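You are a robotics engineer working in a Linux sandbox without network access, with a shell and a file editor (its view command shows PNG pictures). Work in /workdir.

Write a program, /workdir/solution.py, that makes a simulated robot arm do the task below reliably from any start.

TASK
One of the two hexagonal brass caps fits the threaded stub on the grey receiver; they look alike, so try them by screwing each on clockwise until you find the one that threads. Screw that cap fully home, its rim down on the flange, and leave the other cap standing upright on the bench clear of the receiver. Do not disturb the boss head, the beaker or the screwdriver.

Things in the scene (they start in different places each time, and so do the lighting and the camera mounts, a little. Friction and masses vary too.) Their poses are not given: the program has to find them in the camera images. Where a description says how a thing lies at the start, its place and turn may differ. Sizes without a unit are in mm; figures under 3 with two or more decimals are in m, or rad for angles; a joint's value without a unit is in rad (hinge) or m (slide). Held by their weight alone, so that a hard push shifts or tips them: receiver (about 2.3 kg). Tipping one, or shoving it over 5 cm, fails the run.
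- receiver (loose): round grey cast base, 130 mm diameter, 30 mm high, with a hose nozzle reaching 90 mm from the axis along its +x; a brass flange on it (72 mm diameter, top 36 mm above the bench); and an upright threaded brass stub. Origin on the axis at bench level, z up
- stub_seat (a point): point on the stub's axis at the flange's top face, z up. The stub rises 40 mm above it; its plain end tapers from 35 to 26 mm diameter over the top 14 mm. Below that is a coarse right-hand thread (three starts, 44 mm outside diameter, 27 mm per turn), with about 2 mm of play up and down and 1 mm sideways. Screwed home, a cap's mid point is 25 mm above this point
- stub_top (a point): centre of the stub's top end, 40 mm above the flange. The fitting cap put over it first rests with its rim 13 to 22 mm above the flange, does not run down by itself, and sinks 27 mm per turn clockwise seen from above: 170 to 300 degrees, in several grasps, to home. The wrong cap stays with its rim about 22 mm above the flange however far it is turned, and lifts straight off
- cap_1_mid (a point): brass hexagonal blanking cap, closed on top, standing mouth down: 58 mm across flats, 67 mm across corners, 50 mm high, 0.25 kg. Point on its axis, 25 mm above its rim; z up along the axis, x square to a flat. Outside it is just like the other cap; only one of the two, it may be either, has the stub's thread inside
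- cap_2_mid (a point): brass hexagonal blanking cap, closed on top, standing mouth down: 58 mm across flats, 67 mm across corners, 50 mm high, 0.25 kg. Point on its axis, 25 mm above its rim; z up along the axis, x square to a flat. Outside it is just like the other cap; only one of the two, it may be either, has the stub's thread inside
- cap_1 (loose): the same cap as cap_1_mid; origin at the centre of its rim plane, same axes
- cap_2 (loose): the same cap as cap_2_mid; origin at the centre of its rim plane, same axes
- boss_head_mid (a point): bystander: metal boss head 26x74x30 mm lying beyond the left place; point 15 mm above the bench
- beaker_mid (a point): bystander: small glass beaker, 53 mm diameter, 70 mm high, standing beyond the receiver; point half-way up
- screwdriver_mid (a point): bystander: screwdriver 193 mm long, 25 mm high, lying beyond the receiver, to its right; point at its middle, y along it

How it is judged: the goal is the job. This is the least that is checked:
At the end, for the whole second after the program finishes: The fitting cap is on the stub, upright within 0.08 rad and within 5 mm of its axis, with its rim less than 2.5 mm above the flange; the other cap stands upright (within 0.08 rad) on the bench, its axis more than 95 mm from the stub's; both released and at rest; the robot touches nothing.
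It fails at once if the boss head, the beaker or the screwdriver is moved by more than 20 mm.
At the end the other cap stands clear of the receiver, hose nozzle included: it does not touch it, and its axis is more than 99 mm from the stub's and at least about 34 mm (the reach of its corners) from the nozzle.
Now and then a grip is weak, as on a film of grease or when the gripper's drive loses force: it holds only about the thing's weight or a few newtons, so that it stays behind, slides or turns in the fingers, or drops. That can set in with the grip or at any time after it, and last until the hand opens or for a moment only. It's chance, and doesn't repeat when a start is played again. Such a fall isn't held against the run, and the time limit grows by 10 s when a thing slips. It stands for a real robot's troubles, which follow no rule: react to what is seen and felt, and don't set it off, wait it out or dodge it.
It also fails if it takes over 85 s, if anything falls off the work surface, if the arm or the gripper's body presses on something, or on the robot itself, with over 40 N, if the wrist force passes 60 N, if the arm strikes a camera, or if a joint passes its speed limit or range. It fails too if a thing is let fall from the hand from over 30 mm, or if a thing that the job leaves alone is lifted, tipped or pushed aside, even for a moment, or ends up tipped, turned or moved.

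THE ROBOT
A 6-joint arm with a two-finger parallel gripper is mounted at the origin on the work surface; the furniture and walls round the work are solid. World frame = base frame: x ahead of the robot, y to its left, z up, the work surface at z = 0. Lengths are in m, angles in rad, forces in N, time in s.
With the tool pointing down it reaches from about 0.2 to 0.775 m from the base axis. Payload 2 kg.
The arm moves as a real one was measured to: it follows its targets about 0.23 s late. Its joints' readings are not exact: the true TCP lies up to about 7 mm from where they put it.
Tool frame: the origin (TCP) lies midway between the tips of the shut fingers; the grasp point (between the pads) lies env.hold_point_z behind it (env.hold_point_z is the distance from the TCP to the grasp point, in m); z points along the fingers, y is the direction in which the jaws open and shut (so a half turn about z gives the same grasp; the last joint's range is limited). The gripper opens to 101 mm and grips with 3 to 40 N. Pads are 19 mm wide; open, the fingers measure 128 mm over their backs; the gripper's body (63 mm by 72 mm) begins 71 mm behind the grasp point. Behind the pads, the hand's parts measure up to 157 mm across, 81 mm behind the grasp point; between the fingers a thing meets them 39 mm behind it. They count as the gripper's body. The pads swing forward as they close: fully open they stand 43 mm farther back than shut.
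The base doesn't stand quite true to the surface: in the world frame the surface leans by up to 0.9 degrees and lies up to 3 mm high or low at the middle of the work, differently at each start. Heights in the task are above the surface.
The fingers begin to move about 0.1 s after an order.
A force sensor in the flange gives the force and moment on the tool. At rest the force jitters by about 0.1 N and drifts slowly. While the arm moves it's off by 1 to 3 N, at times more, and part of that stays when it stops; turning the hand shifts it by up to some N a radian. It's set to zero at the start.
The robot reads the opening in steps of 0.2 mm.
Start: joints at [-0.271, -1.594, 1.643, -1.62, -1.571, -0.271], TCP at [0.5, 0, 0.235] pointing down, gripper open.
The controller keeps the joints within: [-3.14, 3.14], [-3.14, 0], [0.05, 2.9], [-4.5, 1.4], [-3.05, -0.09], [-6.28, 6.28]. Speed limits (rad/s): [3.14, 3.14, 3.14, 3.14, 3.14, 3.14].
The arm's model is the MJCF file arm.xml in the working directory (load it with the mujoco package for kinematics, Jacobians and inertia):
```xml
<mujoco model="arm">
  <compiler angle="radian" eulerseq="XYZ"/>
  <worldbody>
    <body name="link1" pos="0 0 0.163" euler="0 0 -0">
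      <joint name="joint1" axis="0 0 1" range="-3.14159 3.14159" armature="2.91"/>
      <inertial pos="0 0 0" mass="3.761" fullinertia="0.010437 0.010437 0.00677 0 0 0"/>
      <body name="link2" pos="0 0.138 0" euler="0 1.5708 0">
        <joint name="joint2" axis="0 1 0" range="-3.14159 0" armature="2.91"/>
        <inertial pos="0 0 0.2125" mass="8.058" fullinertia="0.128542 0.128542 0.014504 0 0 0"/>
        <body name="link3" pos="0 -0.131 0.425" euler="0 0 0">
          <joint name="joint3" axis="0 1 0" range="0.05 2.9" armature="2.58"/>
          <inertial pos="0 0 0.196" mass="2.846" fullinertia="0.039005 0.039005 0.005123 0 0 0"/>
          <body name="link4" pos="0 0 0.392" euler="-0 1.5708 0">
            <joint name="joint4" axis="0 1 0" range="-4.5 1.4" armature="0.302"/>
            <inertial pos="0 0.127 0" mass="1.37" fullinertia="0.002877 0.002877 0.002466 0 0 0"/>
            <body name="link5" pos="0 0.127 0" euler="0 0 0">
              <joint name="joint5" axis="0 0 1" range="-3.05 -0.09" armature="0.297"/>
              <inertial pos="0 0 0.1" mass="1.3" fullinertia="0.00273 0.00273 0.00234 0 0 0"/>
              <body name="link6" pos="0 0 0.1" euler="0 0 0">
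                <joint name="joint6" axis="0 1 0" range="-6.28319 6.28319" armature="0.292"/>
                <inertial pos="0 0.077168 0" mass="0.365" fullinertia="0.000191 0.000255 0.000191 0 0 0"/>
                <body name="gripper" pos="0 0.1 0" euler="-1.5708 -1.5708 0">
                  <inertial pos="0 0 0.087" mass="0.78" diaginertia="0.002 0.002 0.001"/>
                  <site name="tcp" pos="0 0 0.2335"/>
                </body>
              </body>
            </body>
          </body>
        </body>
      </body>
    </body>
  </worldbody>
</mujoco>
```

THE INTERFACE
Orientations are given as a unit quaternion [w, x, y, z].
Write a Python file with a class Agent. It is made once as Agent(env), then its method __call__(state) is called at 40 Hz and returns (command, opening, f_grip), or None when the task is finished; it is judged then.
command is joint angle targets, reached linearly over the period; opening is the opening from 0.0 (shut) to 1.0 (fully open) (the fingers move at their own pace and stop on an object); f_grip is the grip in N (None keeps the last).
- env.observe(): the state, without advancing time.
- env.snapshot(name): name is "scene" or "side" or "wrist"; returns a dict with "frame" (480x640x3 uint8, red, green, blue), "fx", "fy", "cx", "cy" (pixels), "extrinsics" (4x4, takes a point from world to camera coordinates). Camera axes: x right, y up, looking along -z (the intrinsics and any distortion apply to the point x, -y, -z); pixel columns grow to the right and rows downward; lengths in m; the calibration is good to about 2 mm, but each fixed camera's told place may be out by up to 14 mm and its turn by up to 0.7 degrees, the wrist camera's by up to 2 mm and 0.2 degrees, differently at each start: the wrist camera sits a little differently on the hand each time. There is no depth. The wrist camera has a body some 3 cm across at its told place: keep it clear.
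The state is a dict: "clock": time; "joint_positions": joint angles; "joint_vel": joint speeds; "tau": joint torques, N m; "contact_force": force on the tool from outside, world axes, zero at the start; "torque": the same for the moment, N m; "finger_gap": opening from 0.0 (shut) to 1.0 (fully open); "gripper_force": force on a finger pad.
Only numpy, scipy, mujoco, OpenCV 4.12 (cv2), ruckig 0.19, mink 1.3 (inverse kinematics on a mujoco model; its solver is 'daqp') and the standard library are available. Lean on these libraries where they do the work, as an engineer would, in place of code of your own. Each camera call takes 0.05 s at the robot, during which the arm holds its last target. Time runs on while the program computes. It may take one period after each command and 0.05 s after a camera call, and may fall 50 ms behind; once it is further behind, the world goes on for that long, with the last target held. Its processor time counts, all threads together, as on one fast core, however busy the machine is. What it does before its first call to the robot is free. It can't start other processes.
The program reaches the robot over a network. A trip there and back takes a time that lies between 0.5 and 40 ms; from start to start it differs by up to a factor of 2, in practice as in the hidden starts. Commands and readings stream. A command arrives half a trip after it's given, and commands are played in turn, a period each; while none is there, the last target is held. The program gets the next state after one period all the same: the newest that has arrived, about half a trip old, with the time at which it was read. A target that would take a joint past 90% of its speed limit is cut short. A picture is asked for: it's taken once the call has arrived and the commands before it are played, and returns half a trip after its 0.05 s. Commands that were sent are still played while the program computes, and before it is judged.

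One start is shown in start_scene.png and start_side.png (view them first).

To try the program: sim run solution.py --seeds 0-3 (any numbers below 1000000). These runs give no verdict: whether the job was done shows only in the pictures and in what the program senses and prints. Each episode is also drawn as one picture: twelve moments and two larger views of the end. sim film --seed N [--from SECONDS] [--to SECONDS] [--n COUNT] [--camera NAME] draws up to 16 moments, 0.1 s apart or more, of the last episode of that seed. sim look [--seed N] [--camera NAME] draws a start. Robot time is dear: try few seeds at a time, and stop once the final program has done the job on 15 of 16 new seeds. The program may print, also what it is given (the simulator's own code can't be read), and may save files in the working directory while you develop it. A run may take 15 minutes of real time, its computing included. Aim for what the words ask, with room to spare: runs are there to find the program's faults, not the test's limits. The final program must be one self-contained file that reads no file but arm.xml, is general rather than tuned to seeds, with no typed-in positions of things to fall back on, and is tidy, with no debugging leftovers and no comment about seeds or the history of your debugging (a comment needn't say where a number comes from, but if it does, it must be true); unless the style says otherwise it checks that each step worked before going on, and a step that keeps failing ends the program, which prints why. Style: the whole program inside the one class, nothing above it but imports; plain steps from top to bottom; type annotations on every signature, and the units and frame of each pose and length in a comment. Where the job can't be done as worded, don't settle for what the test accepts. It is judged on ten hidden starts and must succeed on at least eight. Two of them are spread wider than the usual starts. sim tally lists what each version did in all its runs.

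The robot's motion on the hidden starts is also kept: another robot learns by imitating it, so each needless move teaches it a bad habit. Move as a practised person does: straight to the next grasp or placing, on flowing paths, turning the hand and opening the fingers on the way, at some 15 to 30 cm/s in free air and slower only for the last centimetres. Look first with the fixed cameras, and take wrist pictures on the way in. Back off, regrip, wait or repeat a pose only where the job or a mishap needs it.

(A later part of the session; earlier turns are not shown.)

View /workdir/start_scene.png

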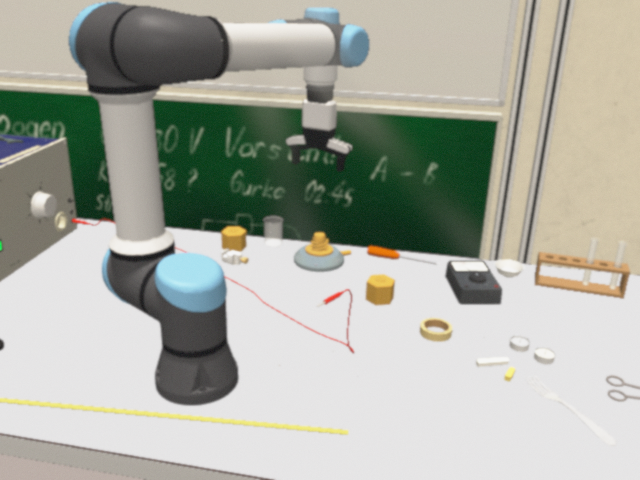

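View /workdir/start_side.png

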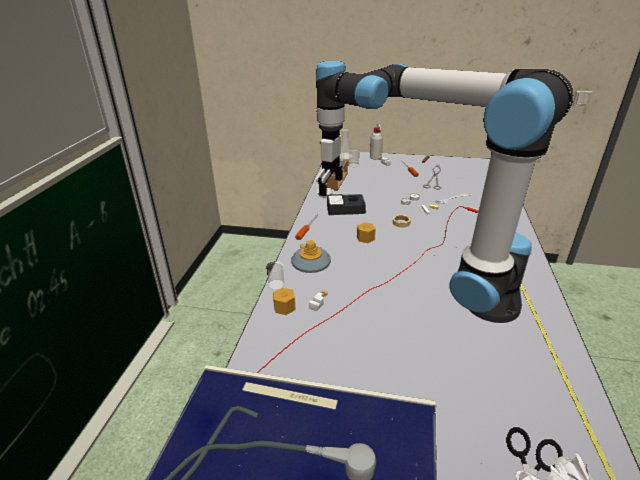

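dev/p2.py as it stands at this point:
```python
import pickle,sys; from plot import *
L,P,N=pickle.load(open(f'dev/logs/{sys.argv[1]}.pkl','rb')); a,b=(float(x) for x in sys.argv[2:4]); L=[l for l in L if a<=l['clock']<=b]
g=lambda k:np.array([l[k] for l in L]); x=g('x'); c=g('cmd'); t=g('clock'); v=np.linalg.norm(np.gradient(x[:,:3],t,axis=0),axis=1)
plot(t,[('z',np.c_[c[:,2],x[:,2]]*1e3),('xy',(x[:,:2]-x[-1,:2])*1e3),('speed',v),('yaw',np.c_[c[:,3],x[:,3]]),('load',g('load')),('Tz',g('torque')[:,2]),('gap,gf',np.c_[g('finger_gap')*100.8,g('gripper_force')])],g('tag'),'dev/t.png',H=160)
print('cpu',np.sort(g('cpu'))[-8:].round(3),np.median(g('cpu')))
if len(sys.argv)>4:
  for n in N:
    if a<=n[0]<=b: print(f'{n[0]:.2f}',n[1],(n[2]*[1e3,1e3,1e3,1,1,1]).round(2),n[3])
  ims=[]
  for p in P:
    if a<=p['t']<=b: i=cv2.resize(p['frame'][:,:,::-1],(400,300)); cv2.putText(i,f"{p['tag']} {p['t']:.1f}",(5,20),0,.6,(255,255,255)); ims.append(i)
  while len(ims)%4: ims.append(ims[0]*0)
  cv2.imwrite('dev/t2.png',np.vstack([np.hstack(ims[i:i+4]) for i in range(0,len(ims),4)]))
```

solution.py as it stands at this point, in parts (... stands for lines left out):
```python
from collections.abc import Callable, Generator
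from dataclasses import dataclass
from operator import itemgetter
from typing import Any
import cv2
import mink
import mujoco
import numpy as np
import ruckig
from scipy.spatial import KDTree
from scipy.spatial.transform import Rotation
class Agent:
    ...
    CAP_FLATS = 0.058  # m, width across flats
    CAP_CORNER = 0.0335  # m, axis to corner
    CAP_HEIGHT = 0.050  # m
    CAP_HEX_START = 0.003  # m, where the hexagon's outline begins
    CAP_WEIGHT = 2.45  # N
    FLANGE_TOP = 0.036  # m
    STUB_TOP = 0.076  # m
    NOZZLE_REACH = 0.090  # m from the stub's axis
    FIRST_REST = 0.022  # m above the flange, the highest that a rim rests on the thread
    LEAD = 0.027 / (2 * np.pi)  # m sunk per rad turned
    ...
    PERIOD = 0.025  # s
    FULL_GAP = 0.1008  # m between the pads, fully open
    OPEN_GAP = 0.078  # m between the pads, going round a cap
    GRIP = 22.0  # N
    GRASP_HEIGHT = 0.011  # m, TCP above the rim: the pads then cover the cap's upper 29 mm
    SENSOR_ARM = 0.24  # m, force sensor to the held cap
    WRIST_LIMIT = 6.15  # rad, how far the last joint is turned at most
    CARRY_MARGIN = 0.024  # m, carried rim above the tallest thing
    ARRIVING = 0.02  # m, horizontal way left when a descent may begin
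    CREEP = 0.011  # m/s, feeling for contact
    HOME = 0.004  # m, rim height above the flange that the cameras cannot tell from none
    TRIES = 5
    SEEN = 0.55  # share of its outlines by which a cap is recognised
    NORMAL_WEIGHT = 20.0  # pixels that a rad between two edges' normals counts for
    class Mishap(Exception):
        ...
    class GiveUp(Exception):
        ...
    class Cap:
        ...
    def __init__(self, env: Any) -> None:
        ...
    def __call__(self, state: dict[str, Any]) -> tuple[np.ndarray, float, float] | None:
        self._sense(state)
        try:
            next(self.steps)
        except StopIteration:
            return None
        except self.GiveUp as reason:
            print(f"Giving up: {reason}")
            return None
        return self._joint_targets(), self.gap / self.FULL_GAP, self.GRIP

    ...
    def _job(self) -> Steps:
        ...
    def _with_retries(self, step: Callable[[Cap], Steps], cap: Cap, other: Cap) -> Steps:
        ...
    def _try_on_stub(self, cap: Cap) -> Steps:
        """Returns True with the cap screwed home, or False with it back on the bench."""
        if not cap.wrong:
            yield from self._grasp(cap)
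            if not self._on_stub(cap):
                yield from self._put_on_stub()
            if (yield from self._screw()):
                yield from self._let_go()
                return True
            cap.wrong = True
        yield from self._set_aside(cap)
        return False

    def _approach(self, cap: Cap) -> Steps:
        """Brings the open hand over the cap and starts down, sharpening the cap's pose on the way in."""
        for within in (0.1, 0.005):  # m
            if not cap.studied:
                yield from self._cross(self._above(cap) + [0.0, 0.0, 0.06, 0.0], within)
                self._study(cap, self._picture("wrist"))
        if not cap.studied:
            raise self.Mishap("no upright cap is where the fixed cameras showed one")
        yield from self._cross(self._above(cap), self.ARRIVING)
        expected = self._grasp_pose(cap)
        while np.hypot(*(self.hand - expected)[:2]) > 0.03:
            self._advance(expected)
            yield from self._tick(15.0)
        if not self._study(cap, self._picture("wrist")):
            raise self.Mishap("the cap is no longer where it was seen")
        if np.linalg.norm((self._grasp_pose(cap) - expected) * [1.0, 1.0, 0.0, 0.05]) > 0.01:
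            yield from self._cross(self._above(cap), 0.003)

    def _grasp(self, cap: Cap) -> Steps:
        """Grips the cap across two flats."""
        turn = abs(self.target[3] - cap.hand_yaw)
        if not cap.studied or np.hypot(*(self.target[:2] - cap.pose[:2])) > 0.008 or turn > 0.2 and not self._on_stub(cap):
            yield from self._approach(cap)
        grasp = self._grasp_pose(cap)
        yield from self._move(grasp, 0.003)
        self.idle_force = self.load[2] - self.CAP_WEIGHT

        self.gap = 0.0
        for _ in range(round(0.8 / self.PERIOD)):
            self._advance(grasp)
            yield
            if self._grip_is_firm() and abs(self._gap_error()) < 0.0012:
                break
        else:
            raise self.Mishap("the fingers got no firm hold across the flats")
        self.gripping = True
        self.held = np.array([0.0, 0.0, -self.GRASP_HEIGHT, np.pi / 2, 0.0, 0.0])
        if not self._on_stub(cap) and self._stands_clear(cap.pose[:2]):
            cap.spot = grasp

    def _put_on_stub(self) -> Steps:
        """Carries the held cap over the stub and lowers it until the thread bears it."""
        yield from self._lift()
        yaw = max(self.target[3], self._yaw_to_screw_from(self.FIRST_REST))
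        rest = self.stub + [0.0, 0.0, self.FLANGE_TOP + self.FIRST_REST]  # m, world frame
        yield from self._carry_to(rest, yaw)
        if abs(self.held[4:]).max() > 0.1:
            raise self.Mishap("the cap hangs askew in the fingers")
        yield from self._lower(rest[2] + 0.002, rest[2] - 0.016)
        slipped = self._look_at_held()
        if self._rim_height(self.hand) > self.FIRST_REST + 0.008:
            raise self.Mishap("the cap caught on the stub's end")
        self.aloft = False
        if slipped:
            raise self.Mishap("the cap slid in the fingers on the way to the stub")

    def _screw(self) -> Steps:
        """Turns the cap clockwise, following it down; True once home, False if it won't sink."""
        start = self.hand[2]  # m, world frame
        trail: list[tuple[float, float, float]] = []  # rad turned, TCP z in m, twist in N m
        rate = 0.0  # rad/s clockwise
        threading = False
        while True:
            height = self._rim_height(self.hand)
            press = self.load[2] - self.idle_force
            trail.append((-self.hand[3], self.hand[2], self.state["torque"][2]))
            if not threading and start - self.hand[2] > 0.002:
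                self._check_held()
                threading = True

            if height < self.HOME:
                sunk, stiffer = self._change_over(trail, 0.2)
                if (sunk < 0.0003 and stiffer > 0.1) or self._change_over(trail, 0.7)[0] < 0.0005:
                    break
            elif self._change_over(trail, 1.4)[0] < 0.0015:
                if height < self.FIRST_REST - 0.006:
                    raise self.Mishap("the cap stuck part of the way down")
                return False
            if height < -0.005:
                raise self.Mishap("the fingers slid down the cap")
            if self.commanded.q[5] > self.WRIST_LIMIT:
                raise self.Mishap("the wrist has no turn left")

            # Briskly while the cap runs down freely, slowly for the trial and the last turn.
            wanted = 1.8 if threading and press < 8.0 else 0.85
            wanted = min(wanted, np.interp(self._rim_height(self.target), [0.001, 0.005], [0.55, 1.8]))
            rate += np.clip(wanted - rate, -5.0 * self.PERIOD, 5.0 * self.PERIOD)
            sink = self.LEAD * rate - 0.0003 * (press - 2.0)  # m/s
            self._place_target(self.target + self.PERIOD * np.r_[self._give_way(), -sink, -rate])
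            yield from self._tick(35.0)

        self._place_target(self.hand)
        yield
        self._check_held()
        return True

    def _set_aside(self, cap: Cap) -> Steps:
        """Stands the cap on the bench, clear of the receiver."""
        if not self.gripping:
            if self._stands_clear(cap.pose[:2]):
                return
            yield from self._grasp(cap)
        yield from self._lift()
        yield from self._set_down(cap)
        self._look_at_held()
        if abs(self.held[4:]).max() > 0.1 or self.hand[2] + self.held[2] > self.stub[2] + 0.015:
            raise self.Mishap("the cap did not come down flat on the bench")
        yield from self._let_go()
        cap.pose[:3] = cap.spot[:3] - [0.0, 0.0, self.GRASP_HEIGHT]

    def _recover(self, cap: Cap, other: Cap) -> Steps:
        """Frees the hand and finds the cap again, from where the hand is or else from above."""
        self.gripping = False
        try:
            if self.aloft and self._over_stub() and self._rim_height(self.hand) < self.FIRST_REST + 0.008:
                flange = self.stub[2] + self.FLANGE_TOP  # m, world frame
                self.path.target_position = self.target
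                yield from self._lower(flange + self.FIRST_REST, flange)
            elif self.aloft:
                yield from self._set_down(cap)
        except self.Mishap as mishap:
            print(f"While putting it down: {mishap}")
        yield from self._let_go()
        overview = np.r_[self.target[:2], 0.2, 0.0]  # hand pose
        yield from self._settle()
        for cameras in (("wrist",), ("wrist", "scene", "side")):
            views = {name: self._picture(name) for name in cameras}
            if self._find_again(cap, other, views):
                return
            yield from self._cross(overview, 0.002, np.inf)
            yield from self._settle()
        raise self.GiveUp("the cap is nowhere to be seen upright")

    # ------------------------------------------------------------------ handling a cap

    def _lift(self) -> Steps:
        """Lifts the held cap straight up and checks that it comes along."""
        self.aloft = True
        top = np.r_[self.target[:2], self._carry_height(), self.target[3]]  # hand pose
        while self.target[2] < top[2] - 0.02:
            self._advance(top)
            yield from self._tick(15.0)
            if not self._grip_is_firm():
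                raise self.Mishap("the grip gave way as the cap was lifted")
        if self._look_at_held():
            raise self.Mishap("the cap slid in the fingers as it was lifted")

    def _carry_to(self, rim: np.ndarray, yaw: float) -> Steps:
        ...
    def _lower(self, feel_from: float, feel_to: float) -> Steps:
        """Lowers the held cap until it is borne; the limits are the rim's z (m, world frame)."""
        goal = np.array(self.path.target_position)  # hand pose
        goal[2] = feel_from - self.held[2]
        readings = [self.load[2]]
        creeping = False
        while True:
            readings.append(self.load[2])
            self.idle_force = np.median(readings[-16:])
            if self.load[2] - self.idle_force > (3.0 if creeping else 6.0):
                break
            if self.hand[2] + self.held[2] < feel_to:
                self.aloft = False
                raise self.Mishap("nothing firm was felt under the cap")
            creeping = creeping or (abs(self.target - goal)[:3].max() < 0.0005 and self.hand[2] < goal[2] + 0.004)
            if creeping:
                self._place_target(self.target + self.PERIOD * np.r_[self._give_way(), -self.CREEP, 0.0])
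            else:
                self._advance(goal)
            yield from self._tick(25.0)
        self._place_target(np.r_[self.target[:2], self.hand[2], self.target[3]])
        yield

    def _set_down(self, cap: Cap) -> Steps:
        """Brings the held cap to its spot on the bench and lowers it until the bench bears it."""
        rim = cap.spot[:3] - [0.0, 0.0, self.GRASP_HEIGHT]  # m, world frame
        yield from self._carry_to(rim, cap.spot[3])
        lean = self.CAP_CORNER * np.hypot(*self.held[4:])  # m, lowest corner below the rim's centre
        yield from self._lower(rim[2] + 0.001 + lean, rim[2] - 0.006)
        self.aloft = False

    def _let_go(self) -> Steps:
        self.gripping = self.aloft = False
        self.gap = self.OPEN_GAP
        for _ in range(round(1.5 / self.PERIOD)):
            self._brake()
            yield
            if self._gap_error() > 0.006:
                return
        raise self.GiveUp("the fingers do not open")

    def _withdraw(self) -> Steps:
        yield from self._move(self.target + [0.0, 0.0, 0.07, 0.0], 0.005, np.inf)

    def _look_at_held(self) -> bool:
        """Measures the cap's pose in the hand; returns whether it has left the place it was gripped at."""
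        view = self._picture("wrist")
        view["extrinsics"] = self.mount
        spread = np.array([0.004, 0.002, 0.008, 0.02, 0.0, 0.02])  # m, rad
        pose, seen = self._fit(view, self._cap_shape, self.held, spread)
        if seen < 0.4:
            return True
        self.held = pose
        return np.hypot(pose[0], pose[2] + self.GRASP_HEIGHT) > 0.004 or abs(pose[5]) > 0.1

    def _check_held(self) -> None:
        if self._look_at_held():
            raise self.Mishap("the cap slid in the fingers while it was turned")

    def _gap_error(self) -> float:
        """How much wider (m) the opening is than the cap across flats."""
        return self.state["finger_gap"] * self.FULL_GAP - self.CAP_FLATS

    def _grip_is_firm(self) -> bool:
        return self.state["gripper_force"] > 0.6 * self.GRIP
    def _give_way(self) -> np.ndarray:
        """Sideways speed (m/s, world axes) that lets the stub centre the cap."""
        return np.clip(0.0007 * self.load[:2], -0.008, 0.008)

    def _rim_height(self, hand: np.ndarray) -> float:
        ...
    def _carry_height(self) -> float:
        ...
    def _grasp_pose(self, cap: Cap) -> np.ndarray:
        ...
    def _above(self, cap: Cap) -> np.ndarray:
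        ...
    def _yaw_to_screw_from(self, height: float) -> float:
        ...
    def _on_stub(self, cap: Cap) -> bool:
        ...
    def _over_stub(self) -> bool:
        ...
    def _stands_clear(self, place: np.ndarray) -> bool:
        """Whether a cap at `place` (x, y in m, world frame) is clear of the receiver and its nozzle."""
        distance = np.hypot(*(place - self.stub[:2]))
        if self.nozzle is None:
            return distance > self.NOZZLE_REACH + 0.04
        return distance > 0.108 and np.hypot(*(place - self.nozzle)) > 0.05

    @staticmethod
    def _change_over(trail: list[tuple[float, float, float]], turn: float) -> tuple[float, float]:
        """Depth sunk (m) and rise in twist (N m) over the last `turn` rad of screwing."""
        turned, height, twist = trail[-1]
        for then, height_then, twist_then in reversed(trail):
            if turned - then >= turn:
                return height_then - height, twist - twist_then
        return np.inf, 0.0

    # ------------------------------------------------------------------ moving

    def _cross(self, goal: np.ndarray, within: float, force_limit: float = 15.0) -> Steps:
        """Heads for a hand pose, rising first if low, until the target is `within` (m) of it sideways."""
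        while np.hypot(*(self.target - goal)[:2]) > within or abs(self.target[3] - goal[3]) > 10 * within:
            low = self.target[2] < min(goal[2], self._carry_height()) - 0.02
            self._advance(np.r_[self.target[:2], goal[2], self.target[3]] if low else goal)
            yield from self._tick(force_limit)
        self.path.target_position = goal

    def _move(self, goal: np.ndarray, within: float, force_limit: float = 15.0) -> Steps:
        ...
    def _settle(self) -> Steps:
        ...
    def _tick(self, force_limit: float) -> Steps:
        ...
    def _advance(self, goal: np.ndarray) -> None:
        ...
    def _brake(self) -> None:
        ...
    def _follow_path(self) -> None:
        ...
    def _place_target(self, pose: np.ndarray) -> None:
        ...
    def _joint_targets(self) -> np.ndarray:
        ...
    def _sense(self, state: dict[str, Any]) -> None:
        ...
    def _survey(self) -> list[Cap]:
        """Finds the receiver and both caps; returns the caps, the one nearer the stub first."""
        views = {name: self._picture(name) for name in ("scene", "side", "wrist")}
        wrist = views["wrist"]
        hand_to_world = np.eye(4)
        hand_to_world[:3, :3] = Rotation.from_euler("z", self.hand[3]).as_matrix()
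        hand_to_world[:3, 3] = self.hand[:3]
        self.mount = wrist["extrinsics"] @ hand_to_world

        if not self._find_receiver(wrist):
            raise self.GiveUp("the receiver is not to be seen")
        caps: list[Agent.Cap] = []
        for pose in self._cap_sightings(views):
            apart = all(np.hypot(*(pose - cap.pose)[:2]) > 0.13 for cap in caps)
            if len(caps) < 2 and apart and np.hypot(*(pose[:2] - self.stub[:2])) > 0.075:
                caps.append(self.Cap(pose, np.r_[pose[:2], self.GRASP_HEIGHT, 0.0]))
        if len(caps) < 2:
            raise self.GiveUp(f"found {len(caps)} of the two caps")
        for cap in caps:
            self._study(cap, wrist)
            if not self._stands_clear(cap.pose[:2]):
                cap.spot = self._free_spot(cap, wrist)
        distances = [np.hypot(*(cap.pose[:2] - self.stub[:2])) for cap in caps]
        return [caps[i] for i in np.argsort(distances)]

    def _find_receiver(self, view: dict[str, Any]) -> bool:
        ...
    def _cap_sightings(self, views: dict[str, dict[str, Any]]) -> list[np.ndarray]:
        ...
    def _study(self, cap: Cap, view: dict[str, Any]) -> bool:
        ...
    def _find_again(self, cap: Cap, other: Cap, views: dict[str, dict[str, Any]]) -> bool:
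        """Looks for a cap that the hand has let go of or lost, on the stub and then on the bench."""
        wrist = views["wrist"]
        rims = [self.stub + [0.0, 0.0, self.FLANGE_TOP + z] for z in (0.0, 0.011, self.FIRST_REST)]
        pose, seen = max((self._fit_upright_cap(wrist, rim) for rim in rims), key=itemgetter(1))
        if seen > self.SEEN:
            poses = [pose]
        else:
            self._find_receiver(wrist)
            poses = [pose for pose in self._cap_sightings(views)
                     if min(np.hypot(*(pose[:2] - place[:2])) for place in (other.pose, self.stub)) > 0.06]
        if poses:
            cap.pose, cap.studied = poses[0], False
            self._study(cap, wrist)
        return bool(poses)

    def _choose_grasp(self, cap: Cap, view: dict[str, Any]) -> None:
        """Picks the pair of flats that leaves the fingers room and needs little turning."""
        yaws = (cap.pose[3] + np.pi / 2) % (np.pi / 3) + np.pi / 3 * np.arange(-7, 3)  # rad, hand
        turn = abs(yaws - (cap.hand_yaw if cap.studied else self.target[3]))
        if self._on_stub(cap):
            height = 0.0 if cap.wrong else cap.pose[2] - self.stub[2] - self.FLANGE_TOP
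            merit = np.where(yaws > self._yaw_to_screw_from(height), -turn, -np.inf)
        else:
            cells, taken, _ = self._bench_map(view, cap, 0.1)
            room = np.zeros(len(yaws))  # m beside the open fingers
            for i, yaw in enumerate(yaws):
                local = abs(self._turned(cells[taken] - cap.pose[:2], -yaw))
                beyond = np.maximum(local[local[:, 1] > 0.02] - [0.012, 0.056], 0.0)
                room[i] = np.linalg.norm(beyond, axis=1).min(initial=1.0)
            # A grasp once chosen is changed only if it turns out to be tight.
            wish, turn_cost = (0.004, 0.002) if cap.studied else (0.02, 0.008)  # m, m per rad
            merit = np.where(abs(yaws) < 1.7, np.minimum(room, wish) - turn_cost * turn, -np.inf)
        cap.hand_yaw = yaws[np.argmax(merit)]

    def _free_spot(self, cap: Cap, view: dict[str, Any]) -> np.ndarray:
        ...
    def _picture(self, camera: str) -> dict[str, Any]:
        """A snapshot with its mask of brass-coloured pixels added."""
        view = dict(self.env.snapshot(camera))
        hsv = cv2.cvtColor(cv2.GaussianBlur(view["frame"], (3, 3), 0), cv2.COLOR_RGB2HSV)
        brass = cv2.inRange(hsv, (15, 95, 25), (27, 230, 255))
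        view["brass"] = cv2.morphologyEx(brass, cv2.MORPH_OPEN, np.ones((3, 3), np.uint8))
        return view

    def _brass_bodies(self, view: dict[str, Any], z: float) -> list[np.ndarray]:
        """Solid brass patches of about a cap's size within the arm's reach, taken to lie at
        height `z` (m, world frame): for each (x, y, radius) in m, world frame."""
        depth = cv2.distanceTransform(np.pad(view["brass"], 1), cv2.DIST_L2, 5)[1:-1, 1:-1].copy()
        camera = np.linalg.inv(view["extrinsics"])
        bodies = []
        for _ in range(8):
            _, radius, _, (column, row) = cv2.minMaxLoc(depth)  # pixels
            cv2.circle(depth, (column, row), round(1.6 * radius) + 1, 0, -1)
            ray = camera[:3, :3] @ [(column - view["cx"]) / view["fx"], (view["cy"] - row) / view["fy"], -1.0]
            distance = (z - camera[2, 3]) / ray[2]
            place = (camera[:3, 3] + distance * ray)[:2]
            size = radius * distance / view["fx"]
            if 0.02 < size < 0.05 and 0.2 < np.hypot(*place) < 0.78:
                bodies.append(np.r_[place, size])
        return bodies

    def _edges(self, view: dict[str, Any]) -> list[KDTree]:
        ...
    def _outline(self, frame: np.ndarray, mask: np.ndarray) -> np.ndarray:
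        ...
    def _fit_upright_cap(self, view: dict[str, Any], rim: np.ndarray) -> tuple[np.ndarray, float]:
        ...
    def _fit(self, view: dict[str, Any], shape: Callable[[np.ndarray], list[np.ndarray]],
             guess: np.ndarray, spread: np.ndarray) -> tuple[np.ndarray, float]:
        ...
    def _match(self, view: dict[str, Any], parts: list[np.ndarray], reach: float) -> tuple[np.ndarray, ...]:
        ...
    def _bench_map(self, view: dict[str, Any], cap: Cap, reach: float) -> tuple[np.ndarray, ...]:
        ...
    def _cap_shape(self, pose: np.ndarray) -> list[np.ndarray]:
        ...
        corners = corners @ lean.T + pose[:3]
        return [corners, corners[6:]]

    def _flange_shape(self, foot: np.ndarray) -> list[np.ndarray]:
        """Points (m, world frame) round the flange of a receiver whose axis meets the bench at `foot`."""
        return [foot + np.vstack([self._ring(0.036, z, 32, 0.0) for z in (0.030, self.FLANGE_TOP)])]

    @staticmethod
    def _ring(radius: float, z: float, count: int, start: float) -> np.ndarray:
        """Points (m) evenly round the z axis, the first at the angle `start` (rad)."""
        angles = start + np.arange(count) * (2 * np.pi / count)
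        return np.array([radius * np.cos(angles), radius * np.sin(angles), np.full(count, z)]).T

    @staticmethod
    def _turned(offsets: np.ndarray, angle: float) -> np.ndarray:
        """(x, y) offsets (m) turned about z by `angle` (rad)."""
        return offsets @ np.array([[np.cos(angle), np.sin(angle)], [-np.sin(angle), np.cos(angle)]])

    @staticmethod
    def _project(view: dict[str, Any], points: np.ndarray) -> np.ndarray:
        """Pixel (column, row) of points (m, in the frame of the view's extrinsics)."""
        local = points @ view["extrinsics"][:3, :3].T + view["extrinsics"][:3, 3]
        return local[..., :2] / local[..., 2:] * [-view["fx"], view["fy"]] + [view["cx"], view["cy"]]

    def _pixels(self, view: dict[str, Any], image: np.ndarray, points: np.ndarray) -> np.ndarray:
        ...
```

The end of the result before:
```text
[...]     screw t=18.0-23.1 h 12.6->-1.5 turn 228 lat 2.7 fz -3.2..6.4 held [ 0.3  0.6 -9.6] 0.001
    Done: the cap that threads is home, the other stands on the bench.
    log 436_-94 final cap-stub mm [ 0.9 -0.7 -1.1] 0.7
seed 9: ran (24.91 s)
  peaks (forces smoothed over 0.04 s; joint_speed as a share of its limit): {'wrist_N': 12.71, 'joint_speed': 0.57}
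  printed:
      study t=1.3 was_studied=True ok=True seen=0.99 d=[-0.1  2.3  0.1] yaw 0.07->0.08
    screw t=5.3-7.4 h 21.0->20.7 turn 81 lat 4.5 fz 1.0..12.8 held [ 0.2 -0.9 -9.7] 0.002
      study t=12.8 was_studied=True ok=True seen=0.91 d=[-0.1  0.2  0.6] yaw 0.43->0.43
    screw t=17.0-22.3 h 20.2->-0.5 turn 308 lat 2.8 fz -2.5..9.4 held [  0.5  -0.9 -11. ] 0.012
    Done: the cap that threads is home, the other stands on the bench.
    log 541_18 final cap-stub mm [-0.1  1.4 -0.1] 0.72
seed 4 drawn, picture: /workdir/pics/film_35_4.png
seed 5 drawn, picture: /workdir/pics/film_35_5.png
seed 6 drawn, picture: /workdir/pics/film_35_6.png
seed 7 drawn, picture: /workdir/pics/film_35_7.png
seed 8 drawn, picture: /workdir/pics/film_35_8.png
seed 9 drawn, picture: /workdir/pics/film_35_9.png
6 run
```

```bash
cd /workdir; python dev/p2.py 457_-29 4.5 12; cp dev/t.png dev/t3.png; python dev/p2.py 548_13 15 31 1
```

View /workdir/dev/t.png

View /workdir/dev/t2.png

View /workdir/dev/t3.png

```text
cpu [0.001 0.002 0.002 0.002 0.002 0.01  0.011 0.013] 0.0
cpu [0.002 0.002 0.002 0.011 0.014 0.015 0.055 0.058] 0.0
16.06 held [ 7.000e-01  4.900e-01 -1.098e+01  1.570e+00  0.000e+00 -1.000e-02] False
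16.96 held [ 6.600e-01  4.800e-01 -1.054e+01  1.570e+00  0.000e+00 -1.000e-02] False
29.61 held [ 8.500e-01  4.800e-01 -1.069e+01  1.580e+00  0.000e+00 -1.000e-02] False
```

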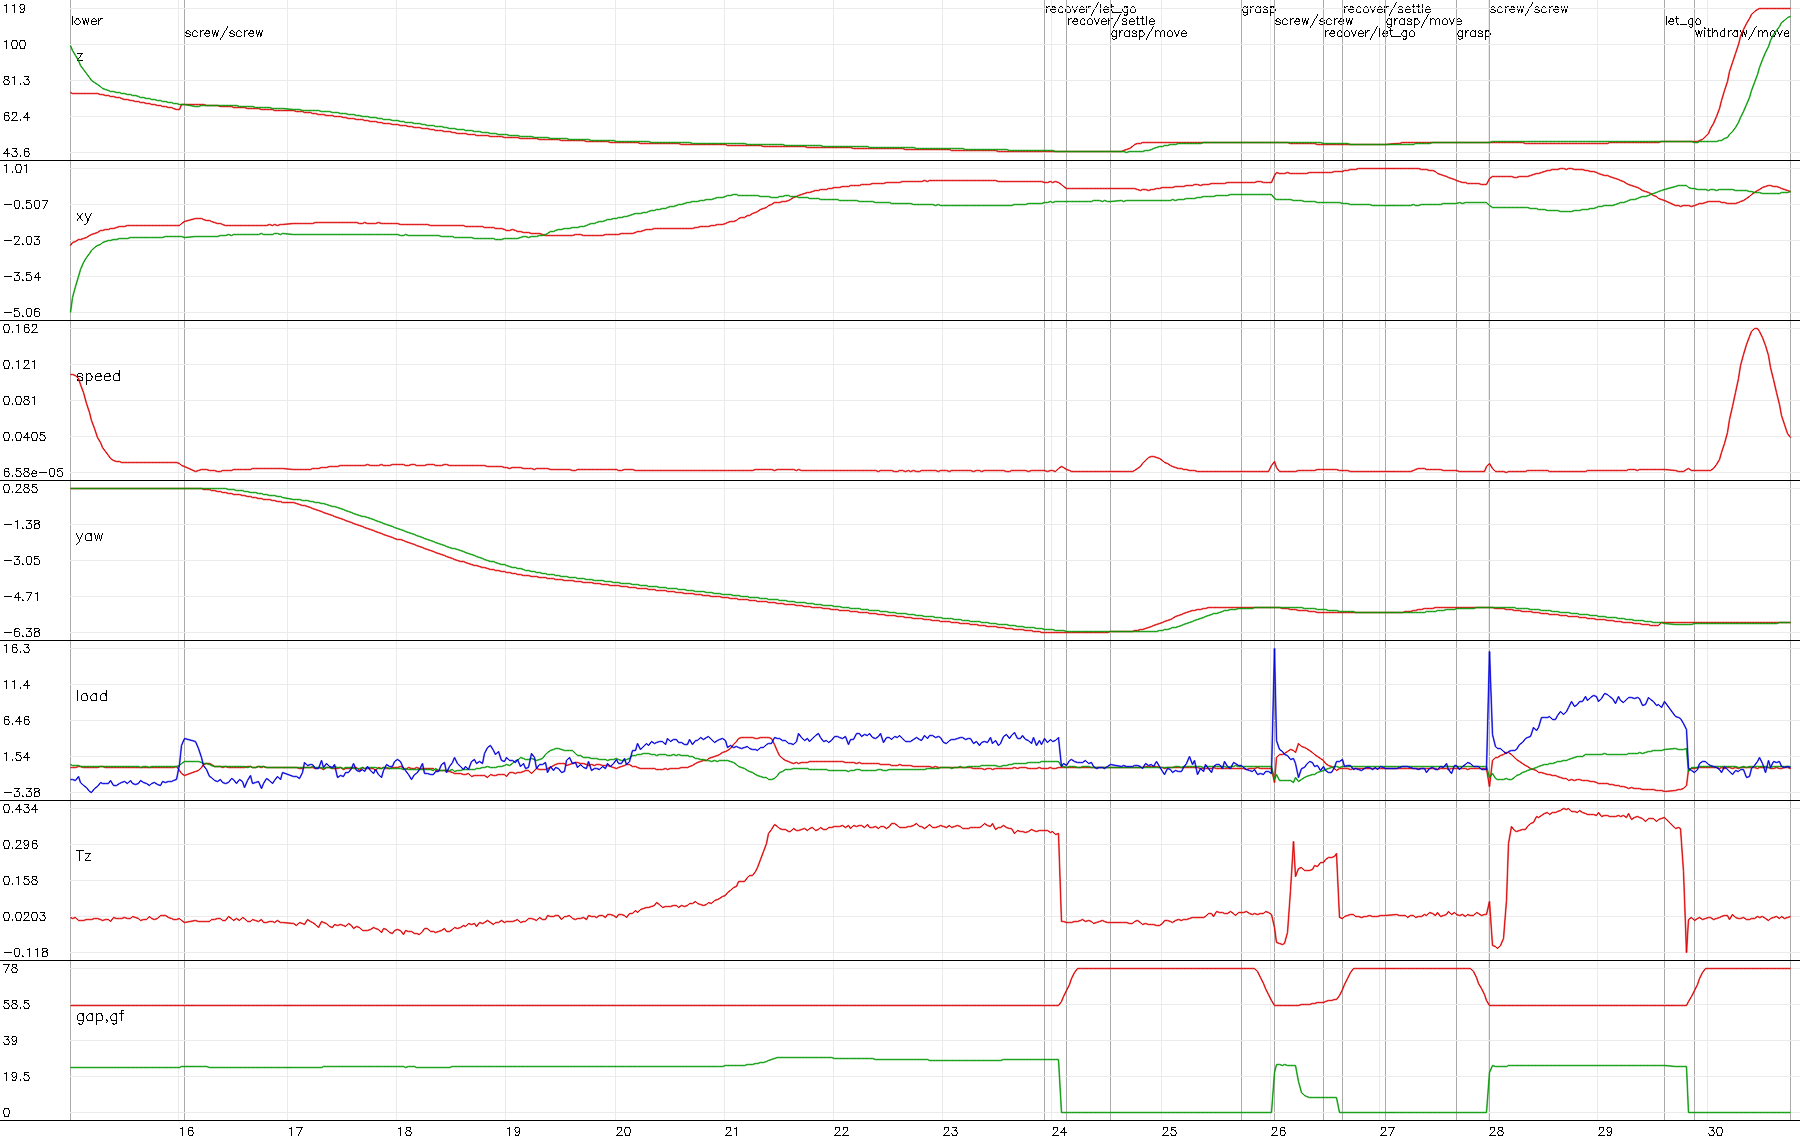

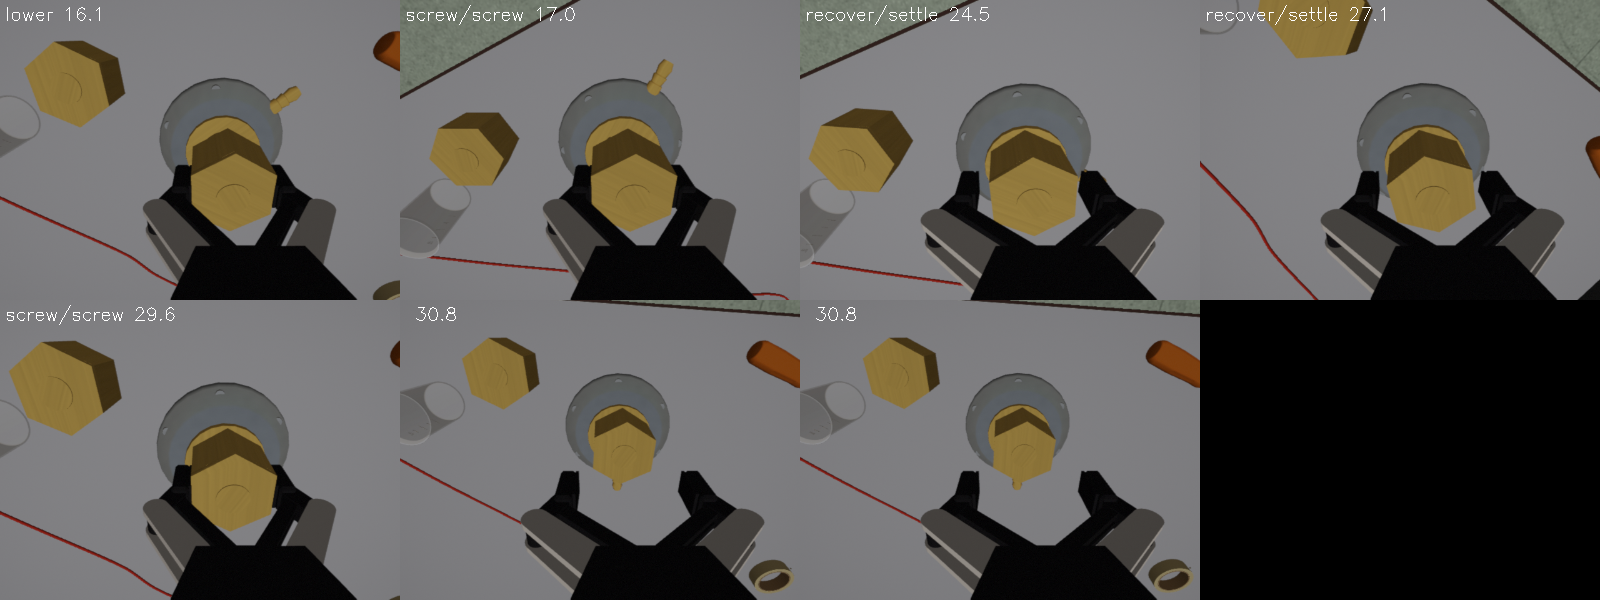

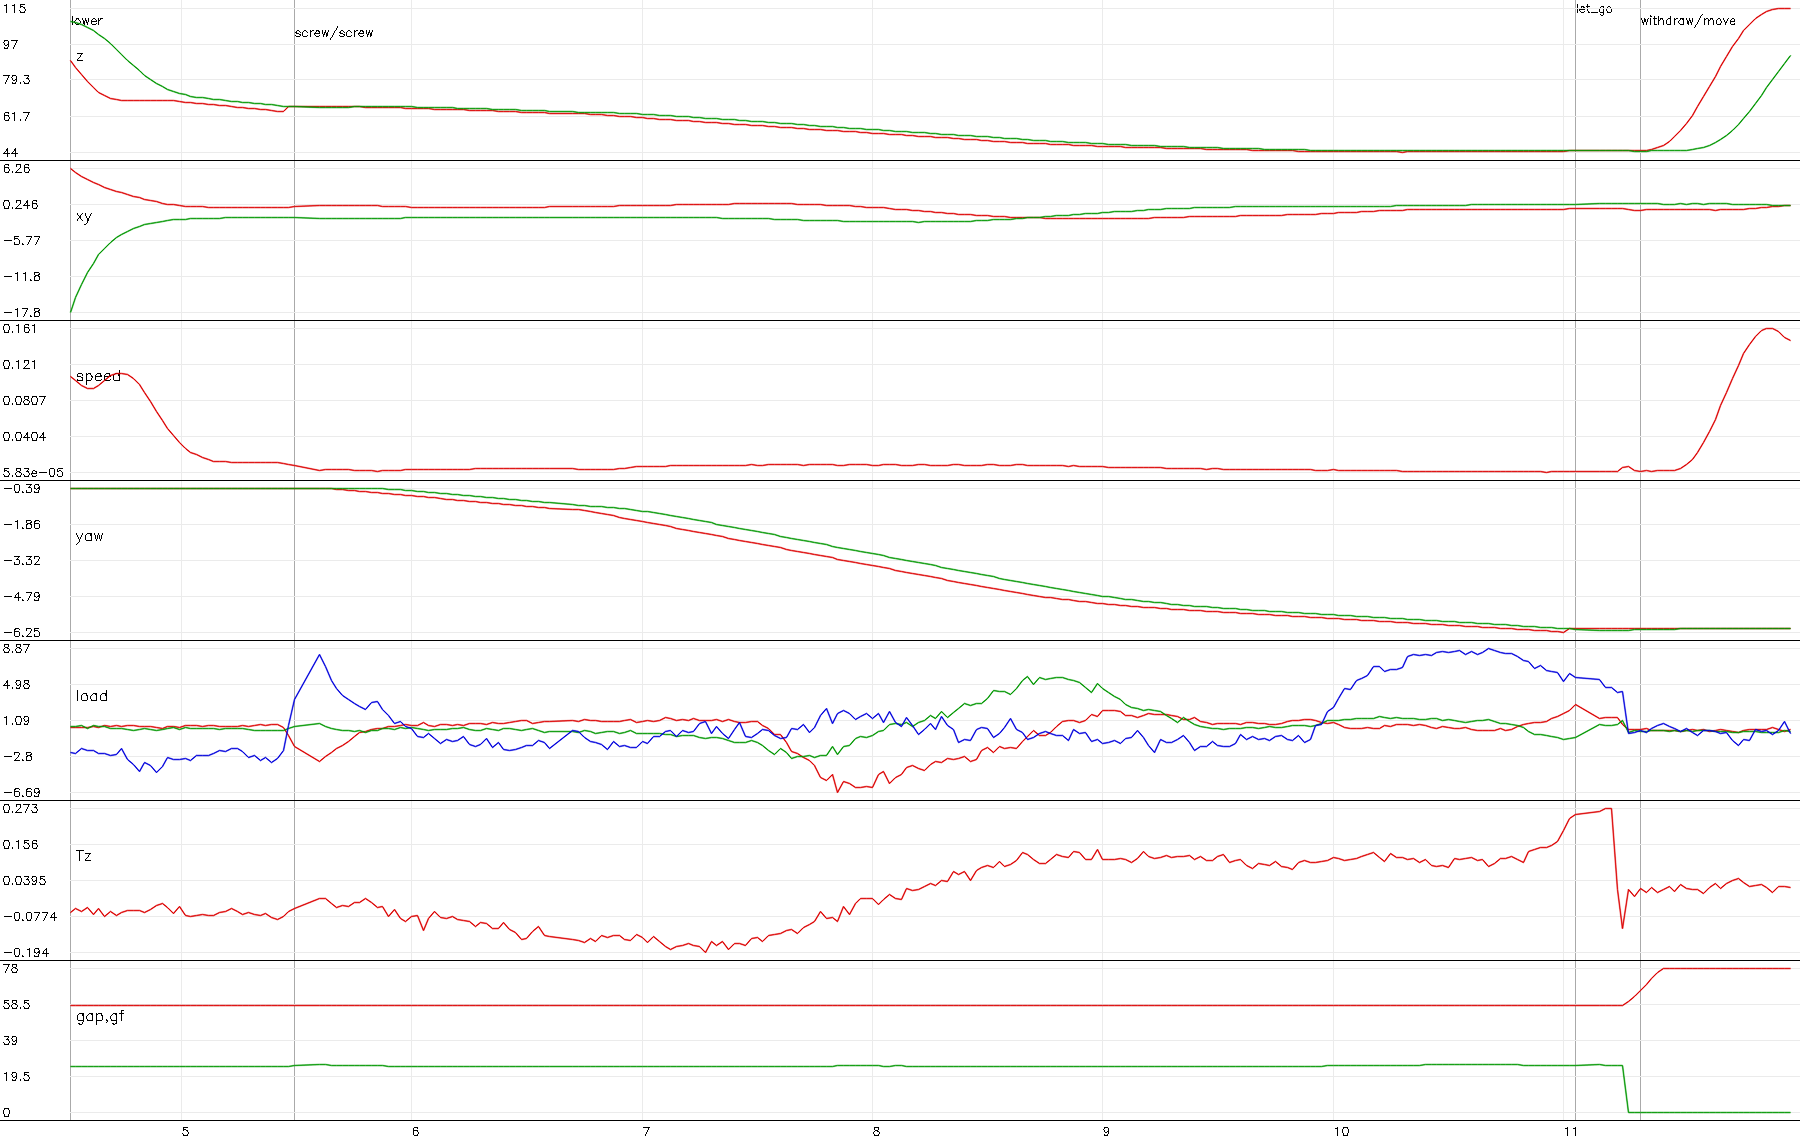

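```bash
cd /workdir; cat > dev/ed.py <<'E'
s=open('/workdir/solution.py').read()
def between(a,b,new):
    global s
    i=s.index(a); j=s.index(b,i); s=s[:i]+new+s[j:]
def rep(a,b):
    global s
    assert s.count(a)==1,(a,s.count(a)); s=s.replace(a,b)
def save(): open('/workdir/solution.py','w').write(s)
E
cat > dev/ed4.py <<'E'
from ed import *
between("    def _screw(","    def _set_aside",'''    def _screw(self) -> Steps:
        """Turns the cap clockwise, following it down; True once home, False if it won't sink."""
        start = self._rim_height(self.hand)
        trail: list[tuple[float, float, float]] = []  # rad turned, TCP z in m, twist in N m
        rate = 0.0  # rad/s clockwise
        threading = False
        while True:
            if not threading and self._rim_height(self.hand) < start - 0.002:
                if self._held_cap_has_slid() or self._rim_height(self.hand) > start - 0.001:
                    raise self.Mishap("the fingers slid down the cap")
                threading = True

            height = self._rim_height(self.hand)
            trail.append((-self.hand[3], self.hand[2], self.state["torque"][2]))
            landed = height < self.HOME and self._sunk(trail, 0.2) < 0.0003
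            if self._stiffening(trail) > (0.12 if landed else 0.2):
                break
            if self._sunk(trail, 0.7 if landed else 1.4) < (0.0005 if landed else 0.0015):
                if height > self.FIRST_REST - 0.006:
                    return False
                break
            if height < -self.HOME:
                raise self.Mishap("the fingers slid down the cap")
            if self.commanded.q[5] > self.WRIST_LIMIT:
                raise self.Mishap("the wrist has no turn left")

            # Briskly while the cap runs down freely, slowly for the trial and near the flange.
            press = self.load[2] - self.idle_force
            near_home = np.interp(self._rim_height(self.target), [0.001, 0.005], [0.55, 1.8])
            wanted = min(near_home, 1.8 if threading and press < 8.0 else 0.85)
            rate += np.clip(wanted - rate, -5.0 * self.PERIOD, 5.0 * self.PERIOD)
            sink = self.LEAD * rate - 0.0003 * (press - 2.0)  # m/s
            self._place_target(self.target + self.PERIOD * np.r_[self._give_way(), -sink, -rate])
            yield from self._tick(35.0)

        # The target runs ahead of the hand, and would turn the receiver with the cap.
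        self._place_target(self.hand)
        yield
        if not self._look_at_held() or self._rim_height(self.hand) > self.HOME:
            raise self.Mishap("the cap stuck part of the way down")
        return True

''')
between("    @staticmethod\n    def _change_over","    # ----",'''    @staticmethod
    def _sunk(trail: list[tuple[float, float, float]], turn: float) -> float:
        """Depth (m) that the hand sank over the last `turn` rad of screwing; infinite until turned so far."""
        turned, z, _ = trail[-1]
        return next((z_then - z for then, z_then, _ in reversed(trail) if turned - then >= turn), np.inf)

    @staticmethod
    def _stiffening(trail: list[tuple[float, float, float]]) -> float:
        """Rise in twist (N m) over the last 0.3 rad of screwing; the reading drifts over longer turns."""
        turned, _, twist = trail[-1]
        return twist - min(twist_then for then, _, twist_then in trail if turned - then < 0.3)

''')
between("    def _look_at_held","    def _gap_error",'''    def _look_at_held(self) -> bool:
        """Measures the cap's pose in the hand frame; False if it isn't seen there."""
        view = {**self._picture("wrist"), "extrinsics": self.mount}
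        spread = np.array([0.004, 0.002, 0.008, 0.02, 0.0, 0.02])  # m, rad
        pose, seen = self._fit(view, self._cap_shape, self.held, spread)
        if seen > 0.4:
            self.held = pose
        return seen > 0.4

    def _held_cap_has_slid(self) -> bool:
        """Looks at the held cap and tells whether it has left the place where it was gripped."""
        seen = self._look_at_held()
        shift = np.hypot(self.held[0], self.held[2] + self.GRASP_HEIGHT)  # m
        return not seen or shift > 0.005 or abs(self.held[5]) > 0.1

''')
rep('''            if not self._on_stub(cap):
                yield from self._put_on_stub()
''','''            if self._on_stub(cap):
                self._look_at_held()
            else:
                yield from self._put_on_stub()
''')
rep("slipped = self._look_at_held()","slid = self._held_cap_has_slid()")
rep("        if slipped:\n","        if slid:\n")
rep("        if abs(self.held[4:]).max() > 0.1:\n            raise self.Mishap(\"the cap hangs","        if abs(self.held[5]) > 0.1:\n            raise self.Mishap(\"the cap hangs")
between("        yield from self._set_down(cap)\n        self._look_at_held()","        yield from self._let_go()",'''        yield from self._set_down(cap)
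        if abs(self.held[5]) > 0.1:
            raise self.Mishap("the cap came down askew")
''')
between("        lean = self.CAP_CORNER","    def _let_go",'''        touch = rim[2] + self.CAP_CORNER * abs(self.held[5])  # m, world frame: rim z at first touch
        yield from self._lower(touch + 0.001, rim[2] - 0.006)
        self._look_at_held()
        if self.hand[2] + self.held[2] > touch + 0.008:
            raise self.Mishap("the cap met something above the bench")
        self.aloft = False

''')
between('''            yield from self._tick(15.0)
            if not self._grip_is_firm():''','''            raise self.Mishap("the cap slid in the fingers as''','''            yield from self._tick(25.0)
            if not self._grip_is_firm():
                raise self.Mishap("the grip gave way as the cap was lifted")
            if self.load[2] < -12.0:
                self._place_target(self.hand)
                raise self.Mishap("the cap does not come free")
        if self._held_cap_has_slid():
''')
between("        overview = np.r_","    # ----",'''        yield from self._settle()
        if self._find_again(cap, other, {"wrist": self._picture("wrist")}):
            return
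        overview = np.r_[self.target[:2], 0.2, np.clip(self.target[3], -0.5, 0.5)]  # hand pose
        yield from self._cross(overview, self.ARRIVING, np.inf)
        yield from self._move(overview, 0.01, np.inf)
        if not self._find_again(cap, other, self._all_pictures()):
            raise self.GiveUp("the cap is nowhere to be seen upright")

''')
rep('''views = {name: self._picture(name) for name in ("scene", "side", "wrist")}''','''views = self._all_pictures()''')
rep('''    def _brass_bodies''','''    def _all_pictures(self) -> dict[str, dict[str, Any]]:
        return {camera: self._picture(camera) for camera in ("scene", "side", "wrist")}

    def _brass_bodies''')
rep('''                     if min(np.hypot(*(pose[:2] - place[:2])) for place in (other.pose, self.stub)) > 0.06]''','''                     if np.hypot(*(pose - other.pose)[:2]) > 0.1 and np.hypot(*(pose[:2] - self.stub[:2])) > 0.08]''')
rep('''        turn = abs(self.target[3] - cap.hand_yaw)
        if not cap.studied or np.hypot(*(self.target[:2] - cap.pose[:2])) > 0.008 or turn > 0.2 and not self._on_stub(cap):
''','''        in_line = cap.studied and np.hypot(*(self.target[:2] - cap.pose[:2])) < 0.006
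        free_to_turn = self._on_stub(cap) or abs(self.target[3] - cap.hand_yaw) < 0.2
        if not (in_line and free_to_turn):
''')
rep('''        try:
            next(self.steps)
''','''        try:
            if state["clock"] > self.TIME_LIMIT:
                raise self.GiveUp("the time is up")
            next(self.steps)
''')
rep("    TRIES = 5\n","    TRIES = 5\n    TIME_LIMIT = 85.0  # s\n")
rep("0.0007 * self.load","0.0008 * self.load")
save()
E
cd dev && python ed4.py; cd ..; cat > dev/tri.py <<'E'
import pickle,numpy as np,cv2
x=pickle.load(open('dev/data/start_005.pkl','rb'))
def ray(s,u,v):
    T=np.linalg.inv(s['extrinsics']); r=T[:3,:3]@np.array([(u-s['cx'])/s['fx'],-(v-s['cy'])/s['fy'],-1]); return T[:3,3],r/np.linalg.norm(r)
def tri(a,b):
    A=sum(np.eye(3)-np.outer(r,r) for o,r in(a,b)); B=sum((np.eye(3)-np.outer(r,r))@o for o,r in(a,b)); return np.linalg.solve(A,B).round(3)
im=cv2.imread('start_scene.png'); print(np.abs(im[:,:,::-1].astype(int)-x['scene']['frame']).mean())
print('box corner',tri(ray(x['scene'],66,140),ray(x['side'],207,368)))
print('probe',tri(ray(x['scene'],345,291),ray(x['side'],462,208)))
E
python dev/tri.py; sim run dev/wrap.py --seeds 10-15 | grep -v drawn
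```

```text
28.113780381944444
box corner [0.428 0.702 0.28 ]
probe [ 0.144 -0.217  0.142]
seed 10: ran (14.05 s)
  peaks (forces smoothed over 0.04 s; joint_speed as a share of its limit): {'wrist_N': 10.76, 'joint_speed': 0.57}
  printed:
      study t=1.4 was_studied=True ok=True seen=0.99 d=[0.7 0.7 1.8] yaw -0.02->-0.02
    screw t=5.5-11.4 h 20.0->-0.7 turn 330 lat 5.9 fz -3.1..12.6 held [  0.4   1.2 -10.7] -0.002
    Done: the cap that threads is home, the other stands on the bench.
    log 475_61 final cap-stub mm [ 1.2 -1.  -0.8] 0.75
seed 11: ran (25.4 s)
  peaks (forces smoothed over 0.04 s; joint_speed as a share of its limit): {'wrist_N': 14.36, 'joint_speed': 0.71}
  printed:
      study t=1.5 was_studied=True ok=True seen=0.86 d=[-0.2 -0.9 -3.1] yaw 0.21->0.20
    screw t=5.4-7.5 h 21.3->21.1 turn 81 lat 6.2 fz 1.8..15.6 held [ 2.2 -0.5 -8.6] -0.017
      study t=12.8 was_studied=True ok=True seen=0.90 d=[-0.4  2.7  0.9] yaw -0.02->-0.03
    screw t=17.9-22.8 h 13.6->-0.7 turn 229 lat 9.6 fz -3.0..10.7 held [ 1.5 -0.6 -7.9] 0.010
    Done: the cap that threads is home, the other stands on the bench.
    log 511_-77 final cap-stub mm [ 4.8  2.5 -0.6] 0.67
seed 12: ran (25.11 s)
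  peaks (forces smoothed over 0.04 s; joint_speed as a share of its limit): {'wrist_N': 14.37, 'joint_speed': 0.57}
  printed:
      study t=1.9 was_studied=True ok=True seen=0.92 d=[-0.7  2.1  0.8] yaw -0.35->-0.36
    screw t=5.7-7.8 h 23.5->23.3 turn 81 lat 4.6 fz 1.4..13.5 held [  0.7   0.1 -10.7] -0.017
      study t=13.8 was_studied=True ok=True seen=0.97 d=[ 0.3 -0.3  0.1] yaw -0.48->-0.47
    screw t=18.4-22.5 h 19.8->2.3 turn 271 lat 3.5 fz -3.0..10.8 held [  0.3   0.1 -11.1] 0.004
    Done: the cap that threads is home, the other stands on the bench.
    log 479_120 final cap-stub mm [0.  1.1 2.7] 0.74
seed 13: ran (24.41 s)
  peaks (forces smoothed over 0.04 s; joint_speed as a share of its limit): {'wrist_N': 16.93, 'joint_speed': 0.57}
  printed:
      study t=1.3 was_studied=True ok=True seen=0.99 d=[-0.3  1.4  1.8] yaw -0.24->-0.24
    screw t=5.1-7.2 h 21.0->20.7 turn 81 lat 4.4 fz 1.6..12.8 held [ -0.3  -1.2 -11. ] 0.003
      study t=12.4 was_studied=True ok=True seen=0.97 d=[-0.4  0.8  0. ] yaw -0.21->-0.21
    screw t=16.8-21.8 h 16.1->-0.5 turn 258 lat 3.1 fz -1.3..10.4 held [  0.1  -1.2 -11.3] 0.002
    Done: the cap that threads is home, the other stands on the bench.
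    log 563_26 final cap-stub mm [ 0.3  1.5 -0.4] 0.75
seed 14: ran (24.6 s)
  peaks (forces smoothed over 0.04 s; joint_speed as a share of its limit): {'wrist_N': 13.79, 'joint_speed': 0.74}
  printed:
      study t=1.3 was_studied=True ok=True seen=0.98 d=[-0.3  0.9 -0.1] yaw 0.06->0.06
    screw t=5.2-7.2 h 23.0->22.7 turn 81 lat 5.3 fz -0.2..13.7 held [  0.9  -0.6 -10.5] -0.010
      study t=12.9 was_studied=True ok=True seen=0.92 d=[-0.8  1.9  1.2] yaw -0.26->-0.27
    screw t=17.7-22.0 h 14.3->1.0 turn 223 lat 5.0 fz -2.0..11.2 held [ -0.9  -0.5 -10.8] 0.016
    Done: the cap that threads is home, the other stands on the bench.
    log 439_57 final cap-stub mm [4. 1. 2.] 0.74
seed 15: ran (23.72 s, 0.05 s of it while the program computed)
  peaks (forces smoothed over 0.04 s; joint_speed as a share of its limit): {'wrist_N': 28.76, 'joint_speed': 0.57}
  printed:
      study t=1.8 was_studied=True ok=True seen=0.57 d=[-0.8  4.3 -2.6] yaw -0.46->-0.46
    Mishap at 3.5 s: the cap slid in the fingers as it was lifted
    While putting it down: the cap met something above the bench
      study t=6.8 was_studied=False ok=True seen=0.66 d=[ 0.3 -0.1  0.6] yaw -0.46->-0.46
    Mishap at 9.4 s: the cap slid in the fingers as it was lifted
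      study t=12.0 was_studied=False ok=True seen=1.00 d=[ 0. -0.  0.] yaw -0.46->-0.44
    screw t=16.4-21.2 h 17.0->0.2 turn 263 lat 6.8 fz -1.3..11.3 held [  0.1   1.7 -11.2] -0.005
    Done: the cap that threads is home, the other stands on the bench.
    log 449_2 final cap-stub mm [-0.2  0.5  0.4] 0.73
6 run
```

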